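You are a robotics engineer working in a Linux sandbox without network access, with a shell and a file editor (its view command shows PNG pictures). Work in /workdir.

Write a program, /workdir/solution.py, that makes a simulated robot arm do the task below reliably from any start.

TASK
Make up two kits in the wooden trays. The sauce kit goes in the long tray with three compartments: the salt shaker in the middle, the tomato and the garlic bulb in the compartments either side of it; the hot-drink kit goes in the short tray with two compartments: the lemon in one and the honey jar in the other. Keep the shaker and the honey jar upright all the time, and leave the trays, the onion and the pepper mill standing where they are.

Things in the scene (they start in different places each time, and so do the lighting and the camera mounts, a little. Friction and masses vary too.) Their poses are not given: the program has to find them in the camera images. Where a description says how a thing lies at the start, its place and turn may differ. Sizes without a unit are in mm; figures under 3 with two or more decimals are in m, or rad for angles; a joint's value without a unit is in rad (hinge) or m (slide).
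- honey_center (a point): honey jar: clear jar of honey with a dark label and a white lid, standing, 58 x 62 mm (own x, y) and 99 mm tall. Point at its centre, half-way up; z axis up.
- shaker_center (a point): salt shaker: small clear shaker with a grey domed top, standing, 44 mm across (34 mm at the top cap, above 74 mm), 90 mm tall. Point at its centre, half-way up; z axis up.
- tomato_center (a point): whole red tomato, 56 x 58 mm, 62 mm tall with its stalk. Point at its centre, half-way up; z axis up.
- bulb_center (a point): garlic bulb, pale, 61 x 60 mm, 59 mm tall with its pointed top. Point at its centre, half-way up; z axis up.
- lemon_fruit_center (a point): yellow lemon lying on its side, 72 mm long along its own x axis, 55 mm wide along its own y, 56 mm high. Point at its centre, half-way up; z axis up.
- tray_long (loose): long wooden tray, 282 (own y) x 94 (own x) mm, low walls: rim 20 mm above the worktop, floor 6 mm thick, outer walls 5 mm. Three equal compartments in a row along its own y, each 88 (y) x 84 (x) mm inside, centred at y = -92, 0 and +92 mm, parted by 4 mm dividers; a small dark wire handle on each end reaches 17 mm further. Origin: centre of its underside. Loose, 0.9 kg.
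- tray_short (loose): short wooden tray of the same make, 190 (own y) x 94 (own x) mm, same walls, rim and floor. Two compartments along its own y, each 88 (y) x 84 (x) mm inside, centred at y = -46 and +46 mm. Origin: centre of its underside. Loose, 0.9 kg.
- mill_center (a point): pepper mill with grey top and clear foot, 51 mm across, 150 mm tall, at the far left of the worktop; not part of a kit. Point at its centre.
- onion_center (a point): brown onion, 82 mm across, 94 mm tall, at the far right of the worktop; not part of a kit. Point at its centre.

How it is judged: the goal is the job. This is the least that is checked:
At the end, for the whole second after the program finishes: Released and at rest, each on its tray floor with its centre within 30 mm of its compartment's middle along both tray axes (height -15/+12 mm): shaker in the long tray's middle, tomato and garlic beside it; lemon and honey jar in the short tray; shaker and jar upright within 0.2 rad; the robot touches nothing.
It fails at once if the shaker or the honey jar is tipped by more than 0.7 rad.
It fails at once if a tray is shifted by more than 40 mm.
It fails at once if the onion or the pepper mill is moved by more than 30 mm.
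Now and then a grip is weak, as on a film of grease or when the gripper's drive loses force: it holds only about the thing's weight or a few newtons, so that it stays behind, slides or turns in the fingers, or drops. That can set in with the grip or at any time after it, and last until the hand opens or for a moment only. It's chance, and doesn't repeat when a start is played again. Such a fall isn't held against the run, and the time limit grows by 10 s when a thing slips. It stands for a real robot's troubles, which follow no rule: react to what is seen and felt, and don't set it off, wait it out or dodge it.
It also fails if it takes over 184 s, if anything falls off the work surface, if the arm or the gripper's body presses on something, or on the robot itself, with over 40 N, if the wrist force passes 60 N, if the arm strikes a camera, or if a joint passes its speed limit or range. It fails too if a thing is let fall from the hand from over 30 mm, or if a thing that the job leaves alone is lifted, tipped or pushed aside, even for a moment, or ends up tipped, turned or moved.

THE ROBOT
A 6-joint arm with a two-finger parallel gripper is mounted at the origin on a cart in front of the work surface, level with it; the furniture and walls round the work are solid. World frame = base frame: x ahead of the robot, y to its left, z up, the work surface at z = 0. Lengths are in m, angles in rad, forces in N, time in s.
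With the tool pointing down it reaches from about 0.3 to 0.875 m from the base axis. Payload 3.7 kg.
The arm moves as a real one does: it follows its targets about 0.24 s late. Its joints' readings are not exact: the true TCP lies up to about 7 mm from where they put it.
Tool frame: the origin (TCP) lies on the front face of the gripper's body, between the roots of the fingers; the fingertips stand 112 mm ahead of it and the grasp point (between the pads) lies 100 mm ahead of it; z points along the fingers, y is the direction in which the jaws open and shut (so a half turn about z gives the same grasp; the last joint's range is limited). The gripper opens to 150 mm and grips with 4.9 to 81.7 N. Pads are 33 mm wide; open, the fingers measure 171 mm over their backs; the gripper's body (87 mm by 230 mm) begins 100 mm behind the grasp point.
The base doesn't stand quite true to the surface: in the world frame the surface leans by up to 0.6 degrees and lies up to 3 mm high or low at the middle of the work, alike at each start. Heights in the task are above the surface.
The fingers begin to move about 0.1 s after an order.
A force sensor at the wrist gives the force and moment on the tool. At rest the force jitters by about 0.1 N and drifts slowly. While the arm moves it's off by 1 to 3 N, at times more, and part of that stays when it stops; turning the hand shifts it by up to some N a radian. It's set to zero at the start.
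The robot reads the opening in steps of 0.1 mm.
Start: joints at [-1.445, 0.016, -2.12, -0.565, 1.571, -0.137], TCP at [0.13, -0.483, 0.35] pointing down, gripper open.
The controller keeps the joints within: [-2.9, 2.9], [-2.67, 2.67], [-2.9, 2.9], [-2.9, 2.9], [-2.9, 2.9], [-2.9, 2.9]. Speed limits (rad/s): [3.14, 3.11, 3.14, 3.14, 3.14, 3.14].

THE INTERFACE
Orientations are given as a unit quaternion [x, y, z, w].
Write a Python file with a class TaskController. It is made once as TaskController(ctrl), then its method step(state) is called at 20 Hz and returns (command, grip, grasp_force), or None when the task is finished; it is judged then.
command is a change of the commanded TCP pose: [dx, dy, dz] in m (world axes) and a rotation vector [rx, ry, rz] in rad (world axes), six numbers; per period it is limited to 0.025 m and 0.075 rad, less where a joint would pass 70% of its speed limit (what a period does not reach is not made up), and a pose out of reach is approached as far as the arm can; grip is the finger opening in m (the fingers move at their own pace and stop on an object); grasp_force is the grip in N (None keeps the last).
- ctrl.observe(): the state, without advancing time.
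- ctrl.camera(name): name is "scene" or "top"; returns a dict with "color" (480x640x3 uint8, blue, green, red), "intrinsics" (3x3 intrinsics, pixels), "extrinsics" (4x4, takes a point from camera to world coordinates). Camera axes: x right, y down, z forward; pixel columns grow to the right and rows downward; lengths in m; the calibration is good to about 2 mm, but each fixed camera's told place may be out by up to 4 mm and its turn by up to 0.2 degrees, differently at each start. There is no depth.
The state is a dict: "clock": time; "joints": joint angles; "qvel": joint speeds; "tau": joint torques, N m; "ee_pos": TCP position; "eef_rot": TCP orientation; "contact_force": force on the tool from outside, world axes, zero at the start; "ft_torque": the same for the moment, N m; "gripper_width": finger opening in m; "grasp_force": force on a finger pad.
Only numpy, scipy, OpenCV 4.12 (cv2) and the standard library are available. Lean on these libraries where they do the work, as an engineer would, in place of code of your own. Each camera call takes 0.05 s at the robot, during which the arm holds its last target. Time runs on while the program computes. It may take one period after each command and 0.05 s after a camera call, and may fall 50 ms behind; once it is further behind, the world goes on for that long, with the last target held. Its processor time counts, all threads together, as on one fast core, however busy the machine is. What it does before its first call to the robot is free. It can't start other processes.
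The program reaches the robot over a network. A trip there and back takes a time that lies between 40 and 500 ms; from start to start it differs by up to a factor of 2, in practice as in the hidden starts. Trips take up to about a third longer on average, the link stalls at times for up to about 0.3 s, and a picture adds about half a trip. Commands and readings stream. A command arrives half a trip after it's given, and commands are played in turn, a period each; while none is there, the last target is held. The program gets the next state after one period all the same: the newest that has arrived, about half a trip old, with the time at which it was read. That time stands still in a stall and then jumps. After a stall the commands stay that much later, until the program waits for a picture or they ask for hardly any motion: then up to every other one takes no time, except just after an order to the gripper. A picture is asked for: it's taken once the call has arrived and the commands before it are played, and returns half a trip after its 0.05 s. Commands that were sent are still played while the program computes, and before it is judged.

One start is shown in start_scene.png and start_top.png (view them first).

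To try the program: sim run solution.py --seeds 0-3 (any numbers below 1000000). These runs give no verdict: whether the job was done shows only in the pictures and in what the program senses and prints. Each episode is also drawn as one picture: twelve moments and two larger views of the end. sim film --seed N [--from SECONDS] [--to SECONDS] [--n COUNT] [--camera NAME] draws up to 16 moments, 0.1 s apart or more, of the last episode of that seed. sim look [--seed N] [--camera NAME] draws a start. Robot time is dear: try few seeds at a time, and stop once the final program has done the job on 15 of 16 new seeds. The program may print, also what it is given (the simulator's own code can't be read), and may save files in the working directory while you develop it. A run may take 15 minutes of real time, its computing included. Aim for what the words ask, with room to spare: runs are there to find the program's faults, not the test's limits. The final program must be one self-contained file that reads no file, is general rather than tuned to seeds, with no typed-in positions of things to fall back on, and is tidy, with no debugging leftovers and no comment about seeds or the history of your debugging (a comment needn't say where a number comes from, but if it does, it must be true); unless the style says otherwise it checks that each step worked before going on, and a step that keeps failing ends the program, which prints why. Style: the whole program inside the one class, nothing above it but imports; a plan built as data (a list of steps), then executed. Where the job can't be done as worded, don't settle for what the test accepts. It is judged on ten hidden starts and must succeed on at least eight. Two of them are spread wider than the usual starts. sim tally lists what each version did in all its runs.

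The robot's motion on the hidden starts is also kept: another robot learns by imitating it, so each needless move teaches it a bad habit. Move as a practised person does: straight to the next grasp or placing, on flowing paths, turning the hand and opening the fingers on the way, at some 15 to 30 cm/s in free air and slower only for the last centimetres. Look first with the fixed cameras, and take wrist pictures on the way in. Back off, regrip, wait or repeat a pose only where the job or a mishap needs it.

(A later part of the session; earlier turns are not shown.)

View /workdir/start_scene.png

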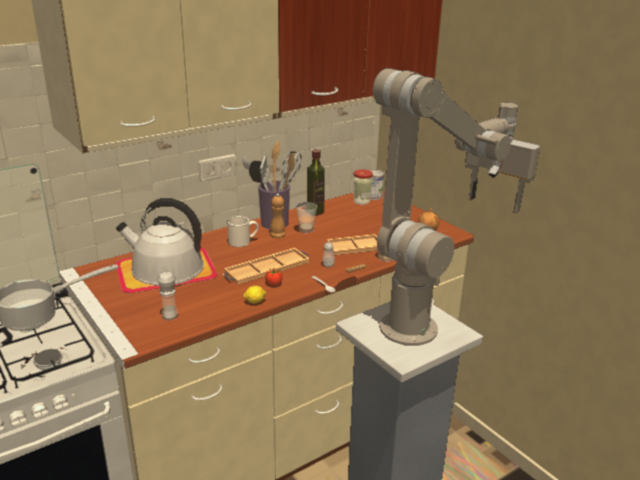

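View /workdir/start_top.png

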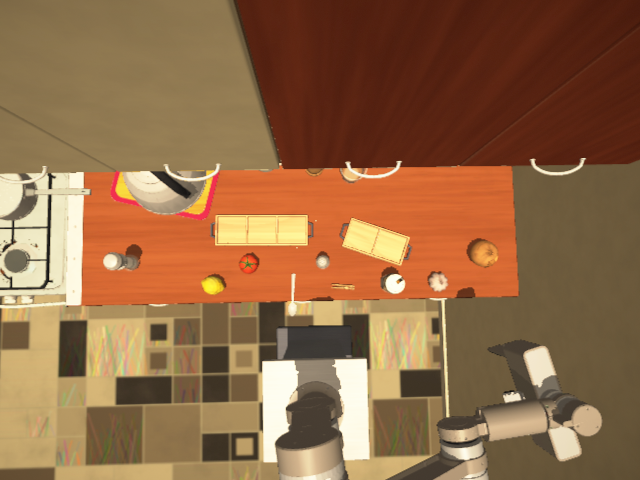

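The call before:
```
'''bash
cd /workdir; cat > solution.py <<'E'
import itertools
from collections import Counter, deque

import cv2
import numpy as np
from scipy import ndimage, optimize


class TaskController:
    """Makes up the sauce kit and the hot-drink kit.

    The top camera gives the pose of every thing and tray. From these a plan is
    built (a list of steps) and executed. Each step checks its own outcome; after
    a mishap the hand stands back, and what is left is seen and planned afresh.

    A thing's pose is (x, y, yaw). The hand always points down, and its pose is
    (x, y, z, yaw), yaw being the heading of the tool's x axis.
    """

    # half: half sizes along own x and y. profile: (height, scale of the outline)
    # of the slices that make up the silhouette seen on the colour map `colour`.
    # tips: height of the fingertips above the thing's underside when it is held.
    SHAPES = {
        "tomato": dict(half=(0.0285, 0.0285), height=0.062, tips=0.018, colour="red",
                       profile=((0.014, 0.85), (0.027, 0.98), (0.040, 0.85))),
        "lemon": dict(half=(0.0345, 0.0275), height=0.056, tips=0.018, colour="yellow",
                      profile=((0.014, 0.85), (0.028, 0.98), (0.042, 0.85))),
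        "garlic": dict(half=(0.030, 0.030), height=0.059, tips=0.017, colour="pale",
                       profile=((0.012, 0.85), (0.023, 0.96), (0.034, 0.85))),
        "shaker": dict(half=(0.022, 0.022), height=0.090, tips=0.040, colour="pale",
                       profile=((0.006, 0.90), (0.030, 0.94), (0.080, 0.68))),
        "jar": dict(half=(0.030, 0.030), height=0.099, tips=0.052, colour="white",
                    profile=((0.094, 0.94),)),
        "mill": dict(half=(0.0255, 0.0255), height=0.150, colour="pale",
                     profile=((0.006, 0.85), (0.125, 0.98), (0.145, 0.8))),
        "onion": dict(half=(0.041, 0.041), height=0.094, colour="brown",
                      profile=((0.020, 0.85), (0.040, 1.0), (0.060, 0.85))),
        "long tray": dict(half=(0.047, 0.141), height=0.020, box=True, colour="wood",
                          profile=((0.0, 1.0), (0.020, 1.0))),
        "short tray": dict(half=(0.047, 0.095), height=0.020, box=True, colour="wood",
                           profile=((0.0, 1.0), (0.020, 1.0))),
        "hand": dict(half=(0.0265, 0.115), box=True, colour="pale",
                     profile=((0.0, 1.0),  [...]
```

```text
0 MISSING tomato {'long tray': np.float64(0.9200477600097656), 'short tray': np.float64(0.9451476335525513), 'tomato': np.float64(0.13372841477394104), 'lemon': np.float64(0.8643415570259094), 'onion': np.float64(0.8482821583747864), 'jar': np.float64(0.873687744140625), 'garlic': np.float64(0.8629927635192871), 'shaker': np.float64(0.8865509629249573), 'mill': np.float64(0.7716665863990784)}
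1 MISSING tomato {'long tray': np.float64(0.8900415897369385), 'short tray': np.float64(0.9161810874938965), 'tomato': np.float64(0.11722632497549057), 'lemon': np.float64(0.8414547443389893), 'onion': np.float64(0.8126068711280823), 'jar': np.float64(0.8752408027648926), 'garlic': np.float64(0.8565263748168945), 'shaker': np.float64(0.9032263159751892), 'mill': np.float64(0.8301923274993896)}
2 MISSING tomato {'long tray': np.float64(0.9197235107421875), 'short tray': np.float64(0.9234706163406372), 'tomato': np.float64(0.14299914240837097), 'lemon': np.float64(0.859816312789917), 'onion': np.float64(0.8879680633544922), 'jar': np.float64(0.8188927173614502), 'garlic': np.float64(0.8398181796073914), 'shaker': np.float64(0.8358208537101746), 'mill': np.float64(0.8176319003105164)}
3 MISSING tomato {'long tray': np.float64(0.9062111377716064), 'short tray': np.float64(0.8887961506843567), 'tomato': np.float64(0.1180320605635643), 'lemon': np.float64(0.8474738001823425), 'onion': np.float64(0.7926755547523499), 'jar': np.float64(0.8412370681762695), 'garlic': np.float64(0.8432726860046387), 'shaker': np.float64(0.9461574554443359), 'mill': np.float64(0.7553083300590515)}
4 MISSING tomato None
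5 MISSING tomato None
6 MISSING tomato {'long tray': np.float64(0.9014506936073303), 'short tray': np.float64(0.9398094415664673), 'tomato': np.float64(0.09493770450353622), 'lemon': np.float64(0.8461832404136658), 'onion': np.float64(0.8620173335075378), 'jar': np.float64(0.8791586756706238), 'garlic': np.float64(0.8353723883628845), 'shaker': np.float64(0.8871477246284485), 'mill': np.float64(0.8551774024963379)}
7 MISSING tomato {'long tray': np.float64(0.9351727366447449), 'short tray': np.float64(0.9237414002418518), 'tomato': np.float64(0.13780729472637177), 'lemon': np.float64(0.8651862144470215), 'onion': np.float64(0.8466382026672363), 'jar': np.float64(0.8589606285095215), 'garlic': np.float64(0.8743496537208557), 'shaker': np.float64(0.8189676403999329), 'mill': np.float64(0.7620338797569275)}
8 MISSING tomato None
9 MISSING tomato {'long tray': np.float64(0.9107356071472168), 'short tray': np.float64(0.9139695167541504), 'tomato': np.float64(0.15933991968631744), 'lemon': np.float64(0.8660503029823303), 'onion': np.float64(0.8802545666694641), 'jar': np.float64(0.8179333806037903), 'garlic': np.float64(0.8667624592781067), 'shaker': np.float64(0.772059440612793), 'mill': np.float64(0.805019199848175)}
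10 MISSING tomato {'long tray': np.float64(0.906364381313324), 'short tray': np.float64(0.9109712243080139), 'tomato': np.float64(0.1355942338705063), 'lemon': np.float64(0.8317390084266663), 'onion': np.float64(0.8627621531486511), 'jar': np.float64(0.8547415137290955), 'garlic': np.float64(0.8168813586235046), 'shaker': np.float64(0.7774052619934082), 'mill': np.float64(0.8202916979789734)}
11 MISSING tomato {'long tray': np.float64(0.8833664655685425), 'short tray': np.float64(0.8790543675422668), 'tomato': np.float64(0.1363658457994461), 'lemon': np.float64(0.8379650712013245), 'onion': np.float64(0.8458039164543152), 'jar': np.float64(0.8760294318199158), 'garlic': np.float64(0.8439885973930359), 'shaker': np.float64(0.9112136363983154), 'mill': np.float64(0.8235523104667664)}
12 MISSING tomato None
13 MISSING tomato {'long tray': np.float64(0.9050915837287903), 'short tray': np.float64(0.8935577869415283), 'tomato': np.float64(0.10772049427032471), 'lemon': np.float64(0.8530331254005432), 'onion': np.float64(0.8362687230110168), 'jar': np.float64(0.857062816619873), 'garlic': np.float64(0.8463249802589417), 'shaker': np.float64(0.9305068850517273), 'mill': np.float64(0.8191385269165039)}
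14 MISSING tomato {'long tray': np.float64(0.92958664894104), 'short tray': np.float64(0.9161840081214905), 'tomato': np.float64(0.12962199747562408), 'lemon': np.float64(0.8357362151145935), 'onion': np.float64(0.8407393097877502), 'jar': np.float64(0.8368995785713196), 'garlic': np.float64(0.8586337566375732), 'shaker': np.float64(0.8134037852287292), 'mill': np.float64(0.8529868125915527)}
15 MISSING tomato None
16 MISSING tomato {'long tray': np.float64(0.9360131025314331), 'short tray': np.float64(0.9312442541122437), 'tomato': np.float64(0.16127662360668182), 'lemon': np.float64(0.8649703860282898), 'onion': np.float64(0.8648564219474792), 'jar': np.float64(0.8562267422676086), 'garlic': np.float64(0.8693510890007019), 'shaker': np.float64(0.900843620300293), 'mill': np.float64(0.8308915495872498)}
17 MISSING tomato {'long tray': np.float64(0.9153231382369995), 'short tray': np.float64(0.9103492498397827), 'tomato': np.float64(0.09197685867547989), 'lemon': np.float64(0.8529312014579773), 'onion': np.float64(0.8917756080627441), 'jar': np.float64(0.8772327303886414), 'garlic': np.float64(0.846858561038971), 'shaker': np.float64(0.8070788383483887), 'mill': np.float64(0.7982246279716492)}
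18 MISSING tomato {'long tray': np.float64(0.93137526512146), 'short tray': np.float64(0.9400280714035034), 'tomato': np.float64(0.14658938348293304), 'lemon': np.float64(0.8612328171730042), 'onion': np.float64(0.8915641903877258), 'jar': np.float64(0.8629036545753479), 'garlic': np.float64(0.8452302813529968), 'shaker': np.float64(0.9432761073112488), 'mill': np.float64(0.8327231407165527)}
19 MISSING tomato {'long tray': np.float64(0.9253510236740112), 'short tray': np.float64(0.8988895416259766), 'tomato': np.float64(0.08442684262990952), 'lemon': np.float64(0.8775603771209717), 'onion': np.float64(0.8822836875915527), 'jar': np.float64(0.8749582767486572), 'garlic': np.float64(0.8339300155639648), 'shaker': np.float64(0.909014880657196), 'mill': np.float64(0.8468299508094788)}
20 MISSING tomato {'long tray': np.float64(0.8972674608230591), 'short tray': np.float64(0.8839634656906128), 'tomato': np.float64(0.1311608999967575), 'lemon': np.float64(0.8040134310722351), 'onion': np.float64(0.7409696578979492), 'jar': np.float64(0.8659136891365051), 'garlic': np.float64(0.7051723599433899), 'shaker': np.float64(0.8094040751457214), 'mill': np.float64(0.7969887852668762)}
21 MISSING tomato None
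22 MISSING tomato None
23 MISSING tomato {'long tray': np.float64(0.8798835277557373), 'short tray': np.float64(0.9074786901473999), 'tomato': np.float64(0.13368718326091766), 'lemon': np.float64(0.8195688128471375), 'onion': np.float64(0.8698446750640869), 'jar': np.float64(0.7420108914375305), 'garlic': np.float64(0.8359096646308899), 'shaker': np.float64(0.8246946334838867), 'mill': np.float64(0.7957069277763367)}
24 MISSING tomato None
25 MISSING tomato {'long tray': np.float64(0.8752660155296326), 'short tray': np.float64(0.9114614129066467), 'tomato': np.float64(0.09962169080972672), 'lemon': np.float64(0.8612303733825684), 'onion': np.float64(0.8776233792304993), 'jar': np.float64(0.884294331073761), 'garlic': np.float64(0.8434047698974609), 'shaker': np.float64(0.9107858538627625), 'mill': np.float64(0.8473548889160156)}
26 MISSING tomato {'long tray': np.float64(0.9255459308624268), 'short tray': np.float64(0.9389443397521973), 'tomato': np.float64(0.11991646885871887), 'lemon': np.float64(0.8709505200386047), 'onion': np.float64(0.8998119235038757), 'jar': np.float64(0.8750009536743164), 'garlic': np.float64(0.8601357340812683), 'shaker': np.float64(0.9087169766426086), 'mill': np.float64(0.8420370221138)}
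27 MISSING tomato {'long tray': np.float64(0.9040356278419495), 'short tray': np.float64(0.9221926927566528), 'tomato': np.float64(0.14286336302757263), 'lemon': np.float64(0.8345462679862976), 'onion': np.float64(0.8141264915466309), 'jar': np.float64(0.8437232375144958), 'garlic': np.float64(0.8578586578369141), 'shaker': np.float64(0.925946056842804), 'mill': np.float64(0.8101399540901184)}
28 MISSING tomato {'long tray': np.float64(0.9185688495635986), 'short tray': np.float64(0.9379397630691528), 'tomato': np.float64(0.15721246600151062), 'lemon': np.float64(0.8564199805259705), 'onion': np.float64(0.8486924171447754), 'jar': np.float64(0.8632421493530273), 'garlic': np.float64(0.8545411229133606), 'shaker': np.float64(0.7882887721061707), 'mill': np.float64(0.8537535667419434)}
29 MISSING tomato {'long tray': np.float64(0.9216517210006714), 'short tray': np.float64(0.9266101121902466), 'tomato': np.float64(0.14946459233760834), 'lemon': np.float64(0.8525316715240479), 'onion': np.float64(0.8676260113716125), 'jar': np.float64(0.8261612057685852), 'garlic': np.float64(0.8479628562927246), 'shaker': np.float64(0.7931084036827087), 'mill': np.float64(0.7938138842582703)}
30 MISSING tomato {'long tray': np.float64(0.9046911597251892), 'short tray': np.float64(0.90533047914505), 'tomato': np.float64(0.11669232696294785), 'lemon': np.float64(0.8612357974052429), 'onion': np.float64(0.8532629609107971), 'jar': np.float64(0.8190662264823914), 'garlic': np.float64(0.8343644738197327), 'shaker': np.float64(0.9099982380867004), 'mill': np.float64(0.8532435297966003)}
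31 MISSING tomato {'long tray': np.float64(0.9236010909080505), 'short tray': np.float64(0.9049800634384155), 'tomato': np.float64(0.163557767868042), 'lemon': np.float64(0.8396186828613281), 'onion': np.float64(0.8325859904289246), 'jar': np.float64(0.8628490567207336), 'garlic': np.float64(0.8762610554695129), 'shaker': np.float64(0.8016526103019714), 'mill': np.float64(0.8062940239906311)}
32 MISSING tomato None
33 MISSING tomato {'long tray': np.float64(0.9369635581970215), 'short tray': np.float64(0.9225652813911438), 'tomato': np.float64(0.19957901537418365), 'lemon': np.float64(0.8837057948112488), 'onion': np.float64(0.8746442794799805), 'jar': np.float64(0.7914354205131531), 'garlic': np.float64(0.86403888463974), 'shaker': np.float64(0.8822884559631348), 'mill': np.float64(0.7078297734260559)}
34 MISSING tomato {'long tray': np.float64(0.878700315952301), 'short tray': np.float64(0.8780110478401184), 'tomato': np.float64(0.12036213278770447), 'lemon': np.float64(0.8679501414299011), 'onion': np.float64(0.6998547911643982), 'jar': np.float64(0.8782184720039368), 'garlic': np.float64(0.8216508030891418), 'shaker': np.float64(0.9164290428161621), 'mill': np.float64(0.829512357711792)}
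35 MISSING tomato {'long tray': np.float64(0.9315709471702576), 'short tray': np.float64(0.9254658818244934), 'tomato': np.float64(0.08906733244657516), 'lemon': np.float64(0.8639323115348816), 'onion': np.float64(0.83768230676651), 'jar': np.float64(0.8780979514122009), 'garlic': np.float64(0.8304231762886047), 'shaker': np.float64(0.8872153162956238), 'mill': np.float64(0.7702649235725403)}
36 MISSING tomato {'long tray': np.float64(0.9139137268066406), 'short tray': np.float64(0.9474377632141113), 'tomato': np.float64(0.1399024873971939), 'lemon': np.float64(0.8801836967468262), 'onion': np.float64(0.8442793488502502), 'jar': np.float64(0.8647796511650085), 'garlic': np.float64(0.8562117218971252), 'shaker': np.float64(0.8988530039787292), 'mill': np.float64(0.8418493866920471)}
37 MISSING tomato {'long tray': np.float64(0.9006171226501465), 'short tray': np.float64(0.9028561115264893), 'tomato': np.float64(0.1385931521654129), 'lemon': np.float64(0.8828606605529785), 'onion': np.float64(0.9045160412788391), 'jar': np.float64(0.8376685976982117), 'garlic': np.float64(0.8451164364814758), 'shaker': np.float64(0.9248769879341125), 'mill': np.float64(0.8085010647773743)}
38 MISSING tomato {'long tray': np.float64(0.9207251071929932), 'short tray': np.float64(0.9514083862304688), 'tomato': np.float64(0.1176757887005806), 'lemon': np.float64(0.8729403018951416), 'onion': np.float64(0.8353425860404968), 'jar': np.float64(0.8863205313682556), 'garlic': np.float64(0.839806079864502), 'shaker': np.float64(0.9027335047721863), 'mill': np.float64(0.8293710350990295)}
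39 MISSING tomato None
40 MISSING tomato {'long tray': np.float64(0.8872485756874084), 'short tray': np.float64(0.8933023810386658), 'tomato': np.float64(0.09633203595876694), 'lemon': np.float64(0.8645355105400085), 'onion': np.float64(0.8578786849975586), 'jar': np.float64(0.8451354503631592), 'garlic': np.float64(0.8372349739074707), 'shaker': np.float64(0.8145906925201416), 'mill': np.float64(0.7951515316963196)}
41 MISSING tomato None
42 MISSING tomato {'long tray': np.float64(0.9155992865562439), 'short tray': np.float64(0.9340432286262512), 'tomato': np.float64(0.10015282779932022), 'lemon': np.float64(0.8629292845726013), 'onion': np.float64(0.8420328497886658), 'jar': np.float64(0.8605473041534424), 'garlic': np.float64(0.8502522110939026), 'shaker': np.float64(0.9366716742515564), 'mill': np.float64(0.8544445037841797)}
43 MISSING tomato {'long tray': np.float64(0.907673180103302), 'short tray': np.float64(0.8961234092712402), 'tomato': np.float64(0.18558543920516968), 'lemon': np.float64(0.8825969696044922), 'onion': np.float64(0.8408331274986267), 'jar': np.float64(0.8216734528541565), 'garlic': np.float64(0.8874464631080627), 'shaker': np.float64(0.9252479076385498), 'mill': np.float64(0.7820289731025696)}
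44 MISSING tomato {'long tray': np.float64(0.8552573323249817), 'short tray': np.float64(0.898557186126709), 'tomato': np.float64(0.14349265396595), 'lemon': np.float64(0.811220645904541), 'onion': np.float64(0.8420681953430176), 'jar': np.float64(0.848663330078125), 'garlic': np.float64(0.8595598340034485), 'shaker': np.float64(0.7740876078605652), 'mill': np.float64(0.828228771686554)}
45 MISSING tomato {'long tray': np.float64(0.8781487345695496), 'short tray': np.float64(0.871976375579834), 'tomato': np.float64(0.12604385614395142), 'lemon': np.float64(0.7903726696968079), 'onion': np.float64(0.897463858127594), 'jar': np.float64(0.8193966746330261), 'garlic': np.float64(0.8488261103630066), 'shaker': np.float64(0.900164783000946), 'mill': np.float64(0.8037199974060059)}
46 MISSING tomato {'long tray': np.float64(0.921227753162384), 'short tray': np.float64(0.8619984984397888), 'tomato': np.float64(0.17721496522426605), 'lemon': np.float64(0.860202968120575), 'onion': np.float64(0.8255580067634583), 'jar': np.float64(0.8677945137023926), 'garlic': np.float64(0.8807840347290039), 'shaker': np.float64(0.9103109240531921), 'mill': np.float64(0.8292059898376465)}
47 MISSING tomato {'long tray': np.float64(0.9370567202568054), 'short tray': np.float64(0.9292882084846497), 'tomato': np.float64(0.14342808723449707), 'lemon': np.float64(0.8427276611328125), 'onion': np.float64(0.8514440655708313), 'jar': np.float64(0.8539700508117676), 'garlic': np.float64(0.8463147282600403), 'shaker': np.float64(0.7631458640098572), 'mill': np.float64(0.8324565291404724)}
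48 MISSING tomato {'long tray': np.float64(0.9102599620819092), 'short tray': np.float64(0.9049684405326843), 'tomato': np.float64(0.14107386767864227), 'lemon': np.float64(0.8759729266166687), 'onion': np.float64(0.8579180836677551), 'jar': np.float64(0.8471373915672302), 'garlic': np.float64(0.8688376545906067), 'shaker': np.float64(0.8155836462974548), 'mill': np.float64(0.8373025059700012)}
< truncated lines 50-93 >
...: np.float64(0.8859072327613831), 'garlic': np.float64(0.8272542953491211), 'shaker': np.float64(0.9027711749076843), 'mill': np.float64(0.818789005279541)}
94 MISSING tomato None
95 MISSING tomato {'long tray': np.float64(0.924597978591919), 'short tray': np.float64(0.9216690063476562), 'tomato': np.float64(0.1755811721086502), 'lemon': np.float64(0.8580377697944641), 'onion': np.float64(0.9032654762268066), 'jar': np.float64(0.8580308556556702), 'garlic': np.float64(0.8610870242118835), 'shaker': np.float64(0.9398773312568665), 'mill': np.float64(0.8203186392784119)}
96 MISSING tomato None
97 MISSING tomato {'long tray': np.float64(0.9111878871917725), 'short tray': np.float64(0.8994030952453613), 'tomato': np.float64(0.10698944330215454), 'lemon': np.float64(0.8578467965126038), 'onion': np.float64(0.8853031992912292), 'jar': np.float64(0.8660383224487305), 'garlic': np.float64(0.8477795720100403), 'shaker': np.float64(0.838421642780304), 'mill': np.float64(0.7972576022148132)}
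98 MISSING tomato {'long tray': np.float64(0.9206856489181519), 'short tray': np.float64(0.9251160621643066), 'tomato': np.float64(0.1021772027015686), 'lemon': np.float64(0.8822792172431946), 'onion': np.float64(0.8104710578918457), 'jar': np.float64(0.8850359916687012), 'garlic': np.float64(0.8521661162376404), 'shaker': np.float64(0.9347822070121765), 'mill': np.float64(0.848397433757782)}
99 MISSING tomato None
100 MISSING tomato {'long tray': np.float64(0.9111098051071167), 'short tray': np.float64(0.9155675172805786), 'tomato': np.float64(0.08530523627996445), 'lemon': np.float64(0.8509575724601746), 'onion': np.float64(0.7579150199890137), 'jar': np.float64(0.8862317204475403), 'garlic': np.float64(0.8406813144683838), 'shaker': np.float64(0.8294517397880554), 'mill': np.float64(0.8259803652763367)}
101 MISSING tomato {'long tray': np.float64(0.9231806397438049), 'short tray': np.float64(0.9155142903327942), 'tomato': np.float64(0.1399511992931366), 'lemon': np.float64(0.8543667197227478), 'onion': np.float64(0.8522712588310242), 'jar': np.float64(0.8712803721427917), 'garlic': np.float64(0.8579151034355164), 'shaker': np.float64(0.8334312438964844), 'mill': np.float64(0.8660833239555359)}
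102 MISSING tomato {'long tray': np.float64(0.8292778730392456), 'short tray': np.float64(0.8720971941947937), 'tomato': np.float64(0.0655764490365982), 'lemon': np.float64(0.8466062545776367), 'onion': np.float64(0.813811719417572), 'jar': np.float64(0.8637454509735107), 'garlic': np.float64(0.8125872611999512), 'shaker': np.float64(0.8696005940437317), 'mill': np.float64(0.7930287718772888)}
103 MISSING tomato {'long tray': np.float64(0.9500067234039307), 'short tray': np.float64(0.9175578355789185), 'tomato': np.float64(0.1522996574640274), 'lemon': np.float64(0.8663042187690735), 'onion': np.float64(0.8517974019050598), 'jar': np.float64(0.8439807891845703), 'garlic': np.float64(0.8620856404304504), 'shaker': np.float64(0.9559431672096252), 'mill': np.float64(0.8022473454475403)}
104 MISSING tomato {'long tray': np.float64(0.9270433783531189), 'short tray': np.float64(0.9337270855903625), 'tomato': np.float64(0.1584235578775406), 'lemon': np.float64(0.8619739413261414), 'onion': np.float64(0.8444284796714783), 'jar': np.float64(0.8746177554130554), 'garlic': np.float64(0.881560742855072), 'shaker': np.float64(0.902935266494751), 'mill': np.float64(0.8606534004211426)}
105 MISSING tomato {'long tray': np.float64(0.9296978116035461), 'short tray': np.float64(0.9029268622398376), 'tomato': np.float64(0.12756089866161346), 'lemon': np.float64(0.868289053440094), 'onion': np.float64(0.8658341765403748), 'jar': np.float64(0.843595564365387), 'garlic': np.float64(0.8814007639884949), 'shaker': np.float64(0.9371994137763977), 'mill': np.float64(0.7929186224937439)}
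106 MISSING tomato {'long tray': np.float64(0.8946822881698608), 'short tray': np.float64(0.9159756898880005), 'tomato': np.float64(0.15702730417251587), 'lemon': np.float64(0.8697023391723633), 'onion': np.float64(0.860734760761261), 'jar': np.float64(0.8628537654876709), 'garlic': np.float64(0.8542876839637756), 'shaker': np.float64(0.7966712117195129), 'mill': np.float64(0.8588600158691406)}
107 MISSING tomato {'long tray': np.float64(0.9094424843788147), 'short tray': np.float64(0.9079702496528625), 'tomato': np.float64(0.16740942001342773), 'lemon': np.float64(0.8708794713020325), 'onion': np.float64(0.8911556601524353), 'jar': np.float64(0.8123683333396912), 'garlic': np.float64(0.8755278587341309), 'shaker': np.float64(0.9296606183052063), 'mill': np.float64(0.8579869270324707)}
108 MISSING tomato {'long tray': np.float64(0.9389528632164001), 'short tray': np.float64(0.9188659191131592), 'tomato': np.float64(0.1555611789226532), 'lemon': np.float64(0.8790289759635925), 'onion': np.float64(0.8777539134025574), 'jar': np.float64(0.8799949288368225), 'garlic': np.float64(0.8588985800743103), 'shaker': np.float64(0.7282261848449707), 'mill': np.float64(0.8253809809684753)}
109 MISSING tomato {'long tray': np.float64(0.9246203303337097), 'short tray': np.float64(0.9154853820800781), 'tomato': np.float64(0.1677677035331726), 'lemon': np.float64(0.8752539157867432), 'onion': np.float64(0.8608684539794922), 'jar': np.float64(0.8804545402526855), 'garlic': np.float64(0.8379759788513184), 'shaker': np.float64(0.9345194697380066), 'mill': np.float64(0.7997531890869141)}
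110 MISSING tomato {'long tray': np.float64(0.9052800536155701), 'short tray': np.float64(0.9022331237792969), 'tomato': np.float64(0.1290832906961441), 'lemon': np.float64(0.8629336357116699), 'onion': np.float64(0.8671596646308899), 'jar': np.float64(0.8854489326477051), 'garlic': np.float64(0.8437902331352234), 'shaker': np.float64(0.9354262351989746), 'mill': np.float64(0.8222870230674744)}
111 MISSING tomato {'long tray': np.float64(0.8691650032997131), 'short tray': np.float64(0.9041104912757874), 'tomato': np.float64(0.18218840658664703), 'lemon': np.float64(0.8658115267753601), 'onion': np.float64(0.8500218391418457), 'jar': np.float64(0.8133163452148438), 'garlic': np.float64(0.8501755595207214), 'shaker': np.float64(0.9152389168739319), 'mill': np.float64(0.7845012545585632)}
112 MISSING tomato None
113 MISSING tomato {'long tray': np.float64(0.9005513191223145), 'short tray': np.float64(0.9164813160896301), 'tomato': np.float64(0.10660286992788315), 'lemon': np.float64(0.8719876408576965), 'onion': np.float64(0.8956019282341003), 'jar': np.float64(0.8486490845680237), 'garlic': np.float64(0.8570067286491394), 'shaker': np.float64(0.9209728240966797), 'mill': np.float64(0.8101813197135925)}
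114 MISSING tomato None
115 MISSING tomato None
116 MISSING tomato {'long tray': np.float64(0.9078118801116943), 'short tray': np.float64(0.8899674415588379), 'tomato': np.float64(0.12088340520858765), 'lemon': np.float64(0.8715465068817139), 'onion': np.float64(0.5219319462776184), 'jar': np.float64(0.8657627701759338), 'garlic': np.float64(0.8173589706420898), 'shaker': np.float64(0.8875746726989746), 'mill': np.float64(0.7989104390144348)}
117 MISSING tomato {'long tray': np.float64(0.8531734347343445), 'short tray': np.float64(0.8952416777610779), 'tomato': np.float64(0.15511904656887054), 'lemon': np.float64(0.8618102669715881), 'onion': np.float64(0.8056268095970154), 'jar': np.float64(0.8444952368736267), 'garlic': np.float64(0.8521745204925537), 'shaker': np.float64(0.7517809867858887), 'mill': np.float64(0.7836881279945374)}
118 MISSING tomato None
119 MISSING tomato {'long tray': np.float64(0.9268479347229004), 'short tray': np.float64(0.947118878364563), 'tomato': np.float64(0.13917337357997894), 'lemon': np.float64(0.8758823275566101), 'onion': np.float64(0.9045408368110657), 'jar': np.float64(0.8535981774330139), 'garlic': np.float64(0.8541584014892578), 'shaker': np.float64(0.8546249270439148), 'mill': np.float64(0.8302167057991028)}
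120 MISSING tomato None
121 MISSING tomato {'long tray': np.float64(0.8972564935684204), 'short tray': np.float64(0.913665771484375), 'tomato': np.float64(0.11659357696771622), 'lemon': np.float64(0.8694142699241638), 'onion': np.float64(0.8706781268119812), 'jar': np.float64(0.8819841742515564), 'garlic': np.float64(0.8448087573051453), 'shaker': np.float64(0.9098202586174011), 'mill': np.float64(0.7828839421272278)}
122 MISSING tomato {'long tray': np.float64(0.9156528115272522), 'short tray': np.float64(0.9215753674507141), 'tomato': np.float64(0.07352389395236969), 'lemon': np.float64(0.8589547276496887), 'onion': np.float64(0.8599197268486023), 'jar': np.float64(0.8651248812675476), 'garlic': np.float64(0.8432771563529968), 'shaker': np.float64(0.8557064533233643), 'mill': np.float64(0.8085728287696838)}
123 MISSING tomato {'long tray': np.float64(0.920986533164978), 'short tray': np.float64(0.9095602631568909), 'tomato': np.float64(0.1215280294418335), 'lemon': np.float64(0.812282383441925), 'onion': np.float64(0.8424820899963379), 'jar': np.float64(0.742851972579956), 'garlic': np.float64(0.8364531993865967), 'shaker': np.float64(0.9039543271064758), 'mill': np.float64(0.80853271484375)}
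124 MISSING tomato {'long tray': np.float64(0.9413352608680725), 'short tray': np.float64(0.915131688117981), 'tomato': np.float64(0.13557173311710358), 'lemon': np.float64(0.850862979888916), 'onion': np.float64(0.8558810353279114), 'jar': np.float64(0.8871718049049377), 'garlic': np.float64(0.8489713668823242), 'shaker': np.float64(0.7748993039131165), 'mill': np.float64(0.8161735534667969)}
125 MISSING tomato {'long tray': np.float64(0.924340546131134), 'short tray': np.float64(0.9279282093048096), 'tomato': np.float64(0.0689133033156395), 'lemon': np.float64(0.8784305453300476), 'onion': np.float64(0.8104293942451477), 'jar': np.float64(0.8665639758110046), 'garlic': np.float64(0.8415247797966003), 'shaker': np.float64(0.9377653002738953), 'mill': np.float64(0.8093286156654358)}
126 MISSING tomato {'long tray': np.float64(0.9134384393692017), 'short tray': np.float64(0.937778651714325), 'tomato': np.float64(0.15701580047607422), 'lemon': np.float64(0.81953364610672), 'onion': np.float64(0.8871611952781677), 'jar': np.float64(0.8379952311515808), 'garlic': np.float64(0.8536288142204285), 'shaker': np.float64(0.8060434460639954), 'mill': np.float64(0.770063579082489)}
127 MISSING tomato {'long tray': np.float64(0.8922116160392761), 'short tray': np.float64(0.9175666570663452), 'tomato': np.float64(0.11139440536499023), 'lemon': np.float64(0.8244771957397461), 'onion': np.float64(0.8479645252227783), 'jar': np.float64(0.8208072781562805), 'garlic': np.float64(0.8406893610954285), 'shaker': np.float64(0.7848494052886963), 'mill': np.float64(0.7749877572059631)}
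128 MISSING tomato {'long tray': np.float64(0.9083007574081421), 'short tray': np.float64(0.9316012263298035), 'tomato': np.float64(0.15054035186767578), 'lemon': np.float64(0.8666661381721497), 'onion': np.float64(0.8198340535163879), 'jar': np.float64(0.879080057144165), 'garlic': np.float64(0.8607492446899414), 'shaker': np.float64(0.8188803791999817), 'mill': np.float64(0.8146814703941345)}
129 MISSING tomato {'long tray': np.float64(0.8902552723884583), 'short tray': np.float64(0.8782350420951843), 'tomato': np.float64(0.1473965346813202), 'lemon': np.float64(0.8504380583763123), 'onion': np.float64(0.8626421093940735), 'jar': np.float64(0.83802729845047), 'garlic': np.float64(0.8647586703300476), 'shaker': np.float64(0.7562630772590637), 'mill': np.float64(0.8352201581001282)}
130 MISSING tomato None
131 MISSING tomato {'long tray': np.float64(0.9088608622550964), 'short tray': np.float64(0.9092265367507935), 'tomato': np.float64(0.15836608409881592), 'lemon': np.float64(0.8717489242553711), 'onion': np.float64(0.8725061416625977), 'jar': np.float64(0.8456459045410156), 'garlic': np.float64(0.8669444918632507), 'shaker': np.float64(0.9002198576927185), 'mill': np.float64(0.8204247355461121)}
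132 MISSING tomato {'long tray': np.float64(0.8880637884140015), 'short tray': np.float64(0.8889333605766296), 'tomato': np.float64(0.15749119222164154), 'lemon': np.float64(0.845163106918335), 'onion': np.float64(0.8457959294319153), 'jar': np.float64(0.8595046997070312), 'garlic': np.float64(0.8596946597099304), 'shaker': np.float64(0.7645122408866882), 'mill': np.float64(0.8044522404670715)}
133 MISSING tomato {'long tray': np.float64(0.9226886630058289), 'short tray': np.float64(0.894243061542511), 'tomato': np.float64(0.1361459493637085), 'lemon': np.float64(0.8529283404350281), 'onion': np.float64(0.8577094078063965), 'jar': np.float64(0.8852911591529846), 'garlic': np.float64(0.8186907768249512), 'shaker': np.float64(0.9176292419433594), 'mill': np.float64(0.822011411190033)}
134 MISSING tomato {'long tray': np.float64(0.9104934930801392), 'short tray': np.float64(0.9152412414550781), 'tomato': np.float64(0.11727089434862137), 'lemon': np.float64(0.8404739499092102), 'onion': np.float64(0.873288631439209), 'jar': np.float64(0.8587644100189209), 'garlic': np.float64(0.8667026162147522), 'shaker': np.float64(0.9076020121574402), 'mill': np.float64(0.7898435592651367)}
135 MISSING tomato {'long tray': np.float64(0.9007033109664917), 'short tray': np.float64(0.9237892627716064), 'tomato': np.float64(0.11616808921098709), 'lemon': np.float64(0.8749420642852783), 'onion': np.float64(0.8802210688591003), 'jar': np.float64(0.8868181109428406), 'garlic': np.float64(0.8450101017951965), 'shaker': np.float64(0.9245224595069885), 'mill': np.float64(0.8286083340644836)}
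136 MISSING tomato None
137 MISSING tomato None
138 MISSING tomato {'long tray': np.float64(0.9207663536071777), 'short tray': np.float64(0.9097822308540344), 'tomato': np.float64(0.08677679300308228), 'lemon': np.float64(0.8658461570739746), 'onion': np.float64(0.8470587134361267), 'jar': np.float64(0.8901699185371399), 'garlic': np.float64(0.7351840138435364), 'shaker': np.float64(0.8458843231201172), 'mill': np.float64(0.7926750779151917)}
139 MISSING tomato {'long tray': np.float64(0.9344077110290527), 'short tray': np.float64(0.886769711971283), 'tomato': np.float64(0.1358308494091034), 'lemon': np.float64(0.8348305821418762), 'onion': np.float64(0.8819157481193542), 'jar': np.float64(0.8383411765098572), 'garlic': np.float64(0.8598856925964355), 'shaker': np.float64(0.9348347783088684), 'mill': np.float64(0.7925384640693665)}
['long tray', 'short tray', 'tomato', 'lemon', 'onion', 'jar', 'garlic', 'shaker', 'mill']
[[0.917  0.9184 0.6672 0.8335 0.8656 0.7433 0.8598 0.941  0.7954]
 [0.917  0.9184 0.6672 0.8335 0.8656 0.7433 0.8598 0.941  0.7954]
 [0.917  0.9184 0.6672 0.8335 0.8656 0.7433 0.8598 0.941  0.7954]]
[0 0 0 0 0 0 0 0 0]
time [0.2816 0.1019] [0.2816 0.1019]
```

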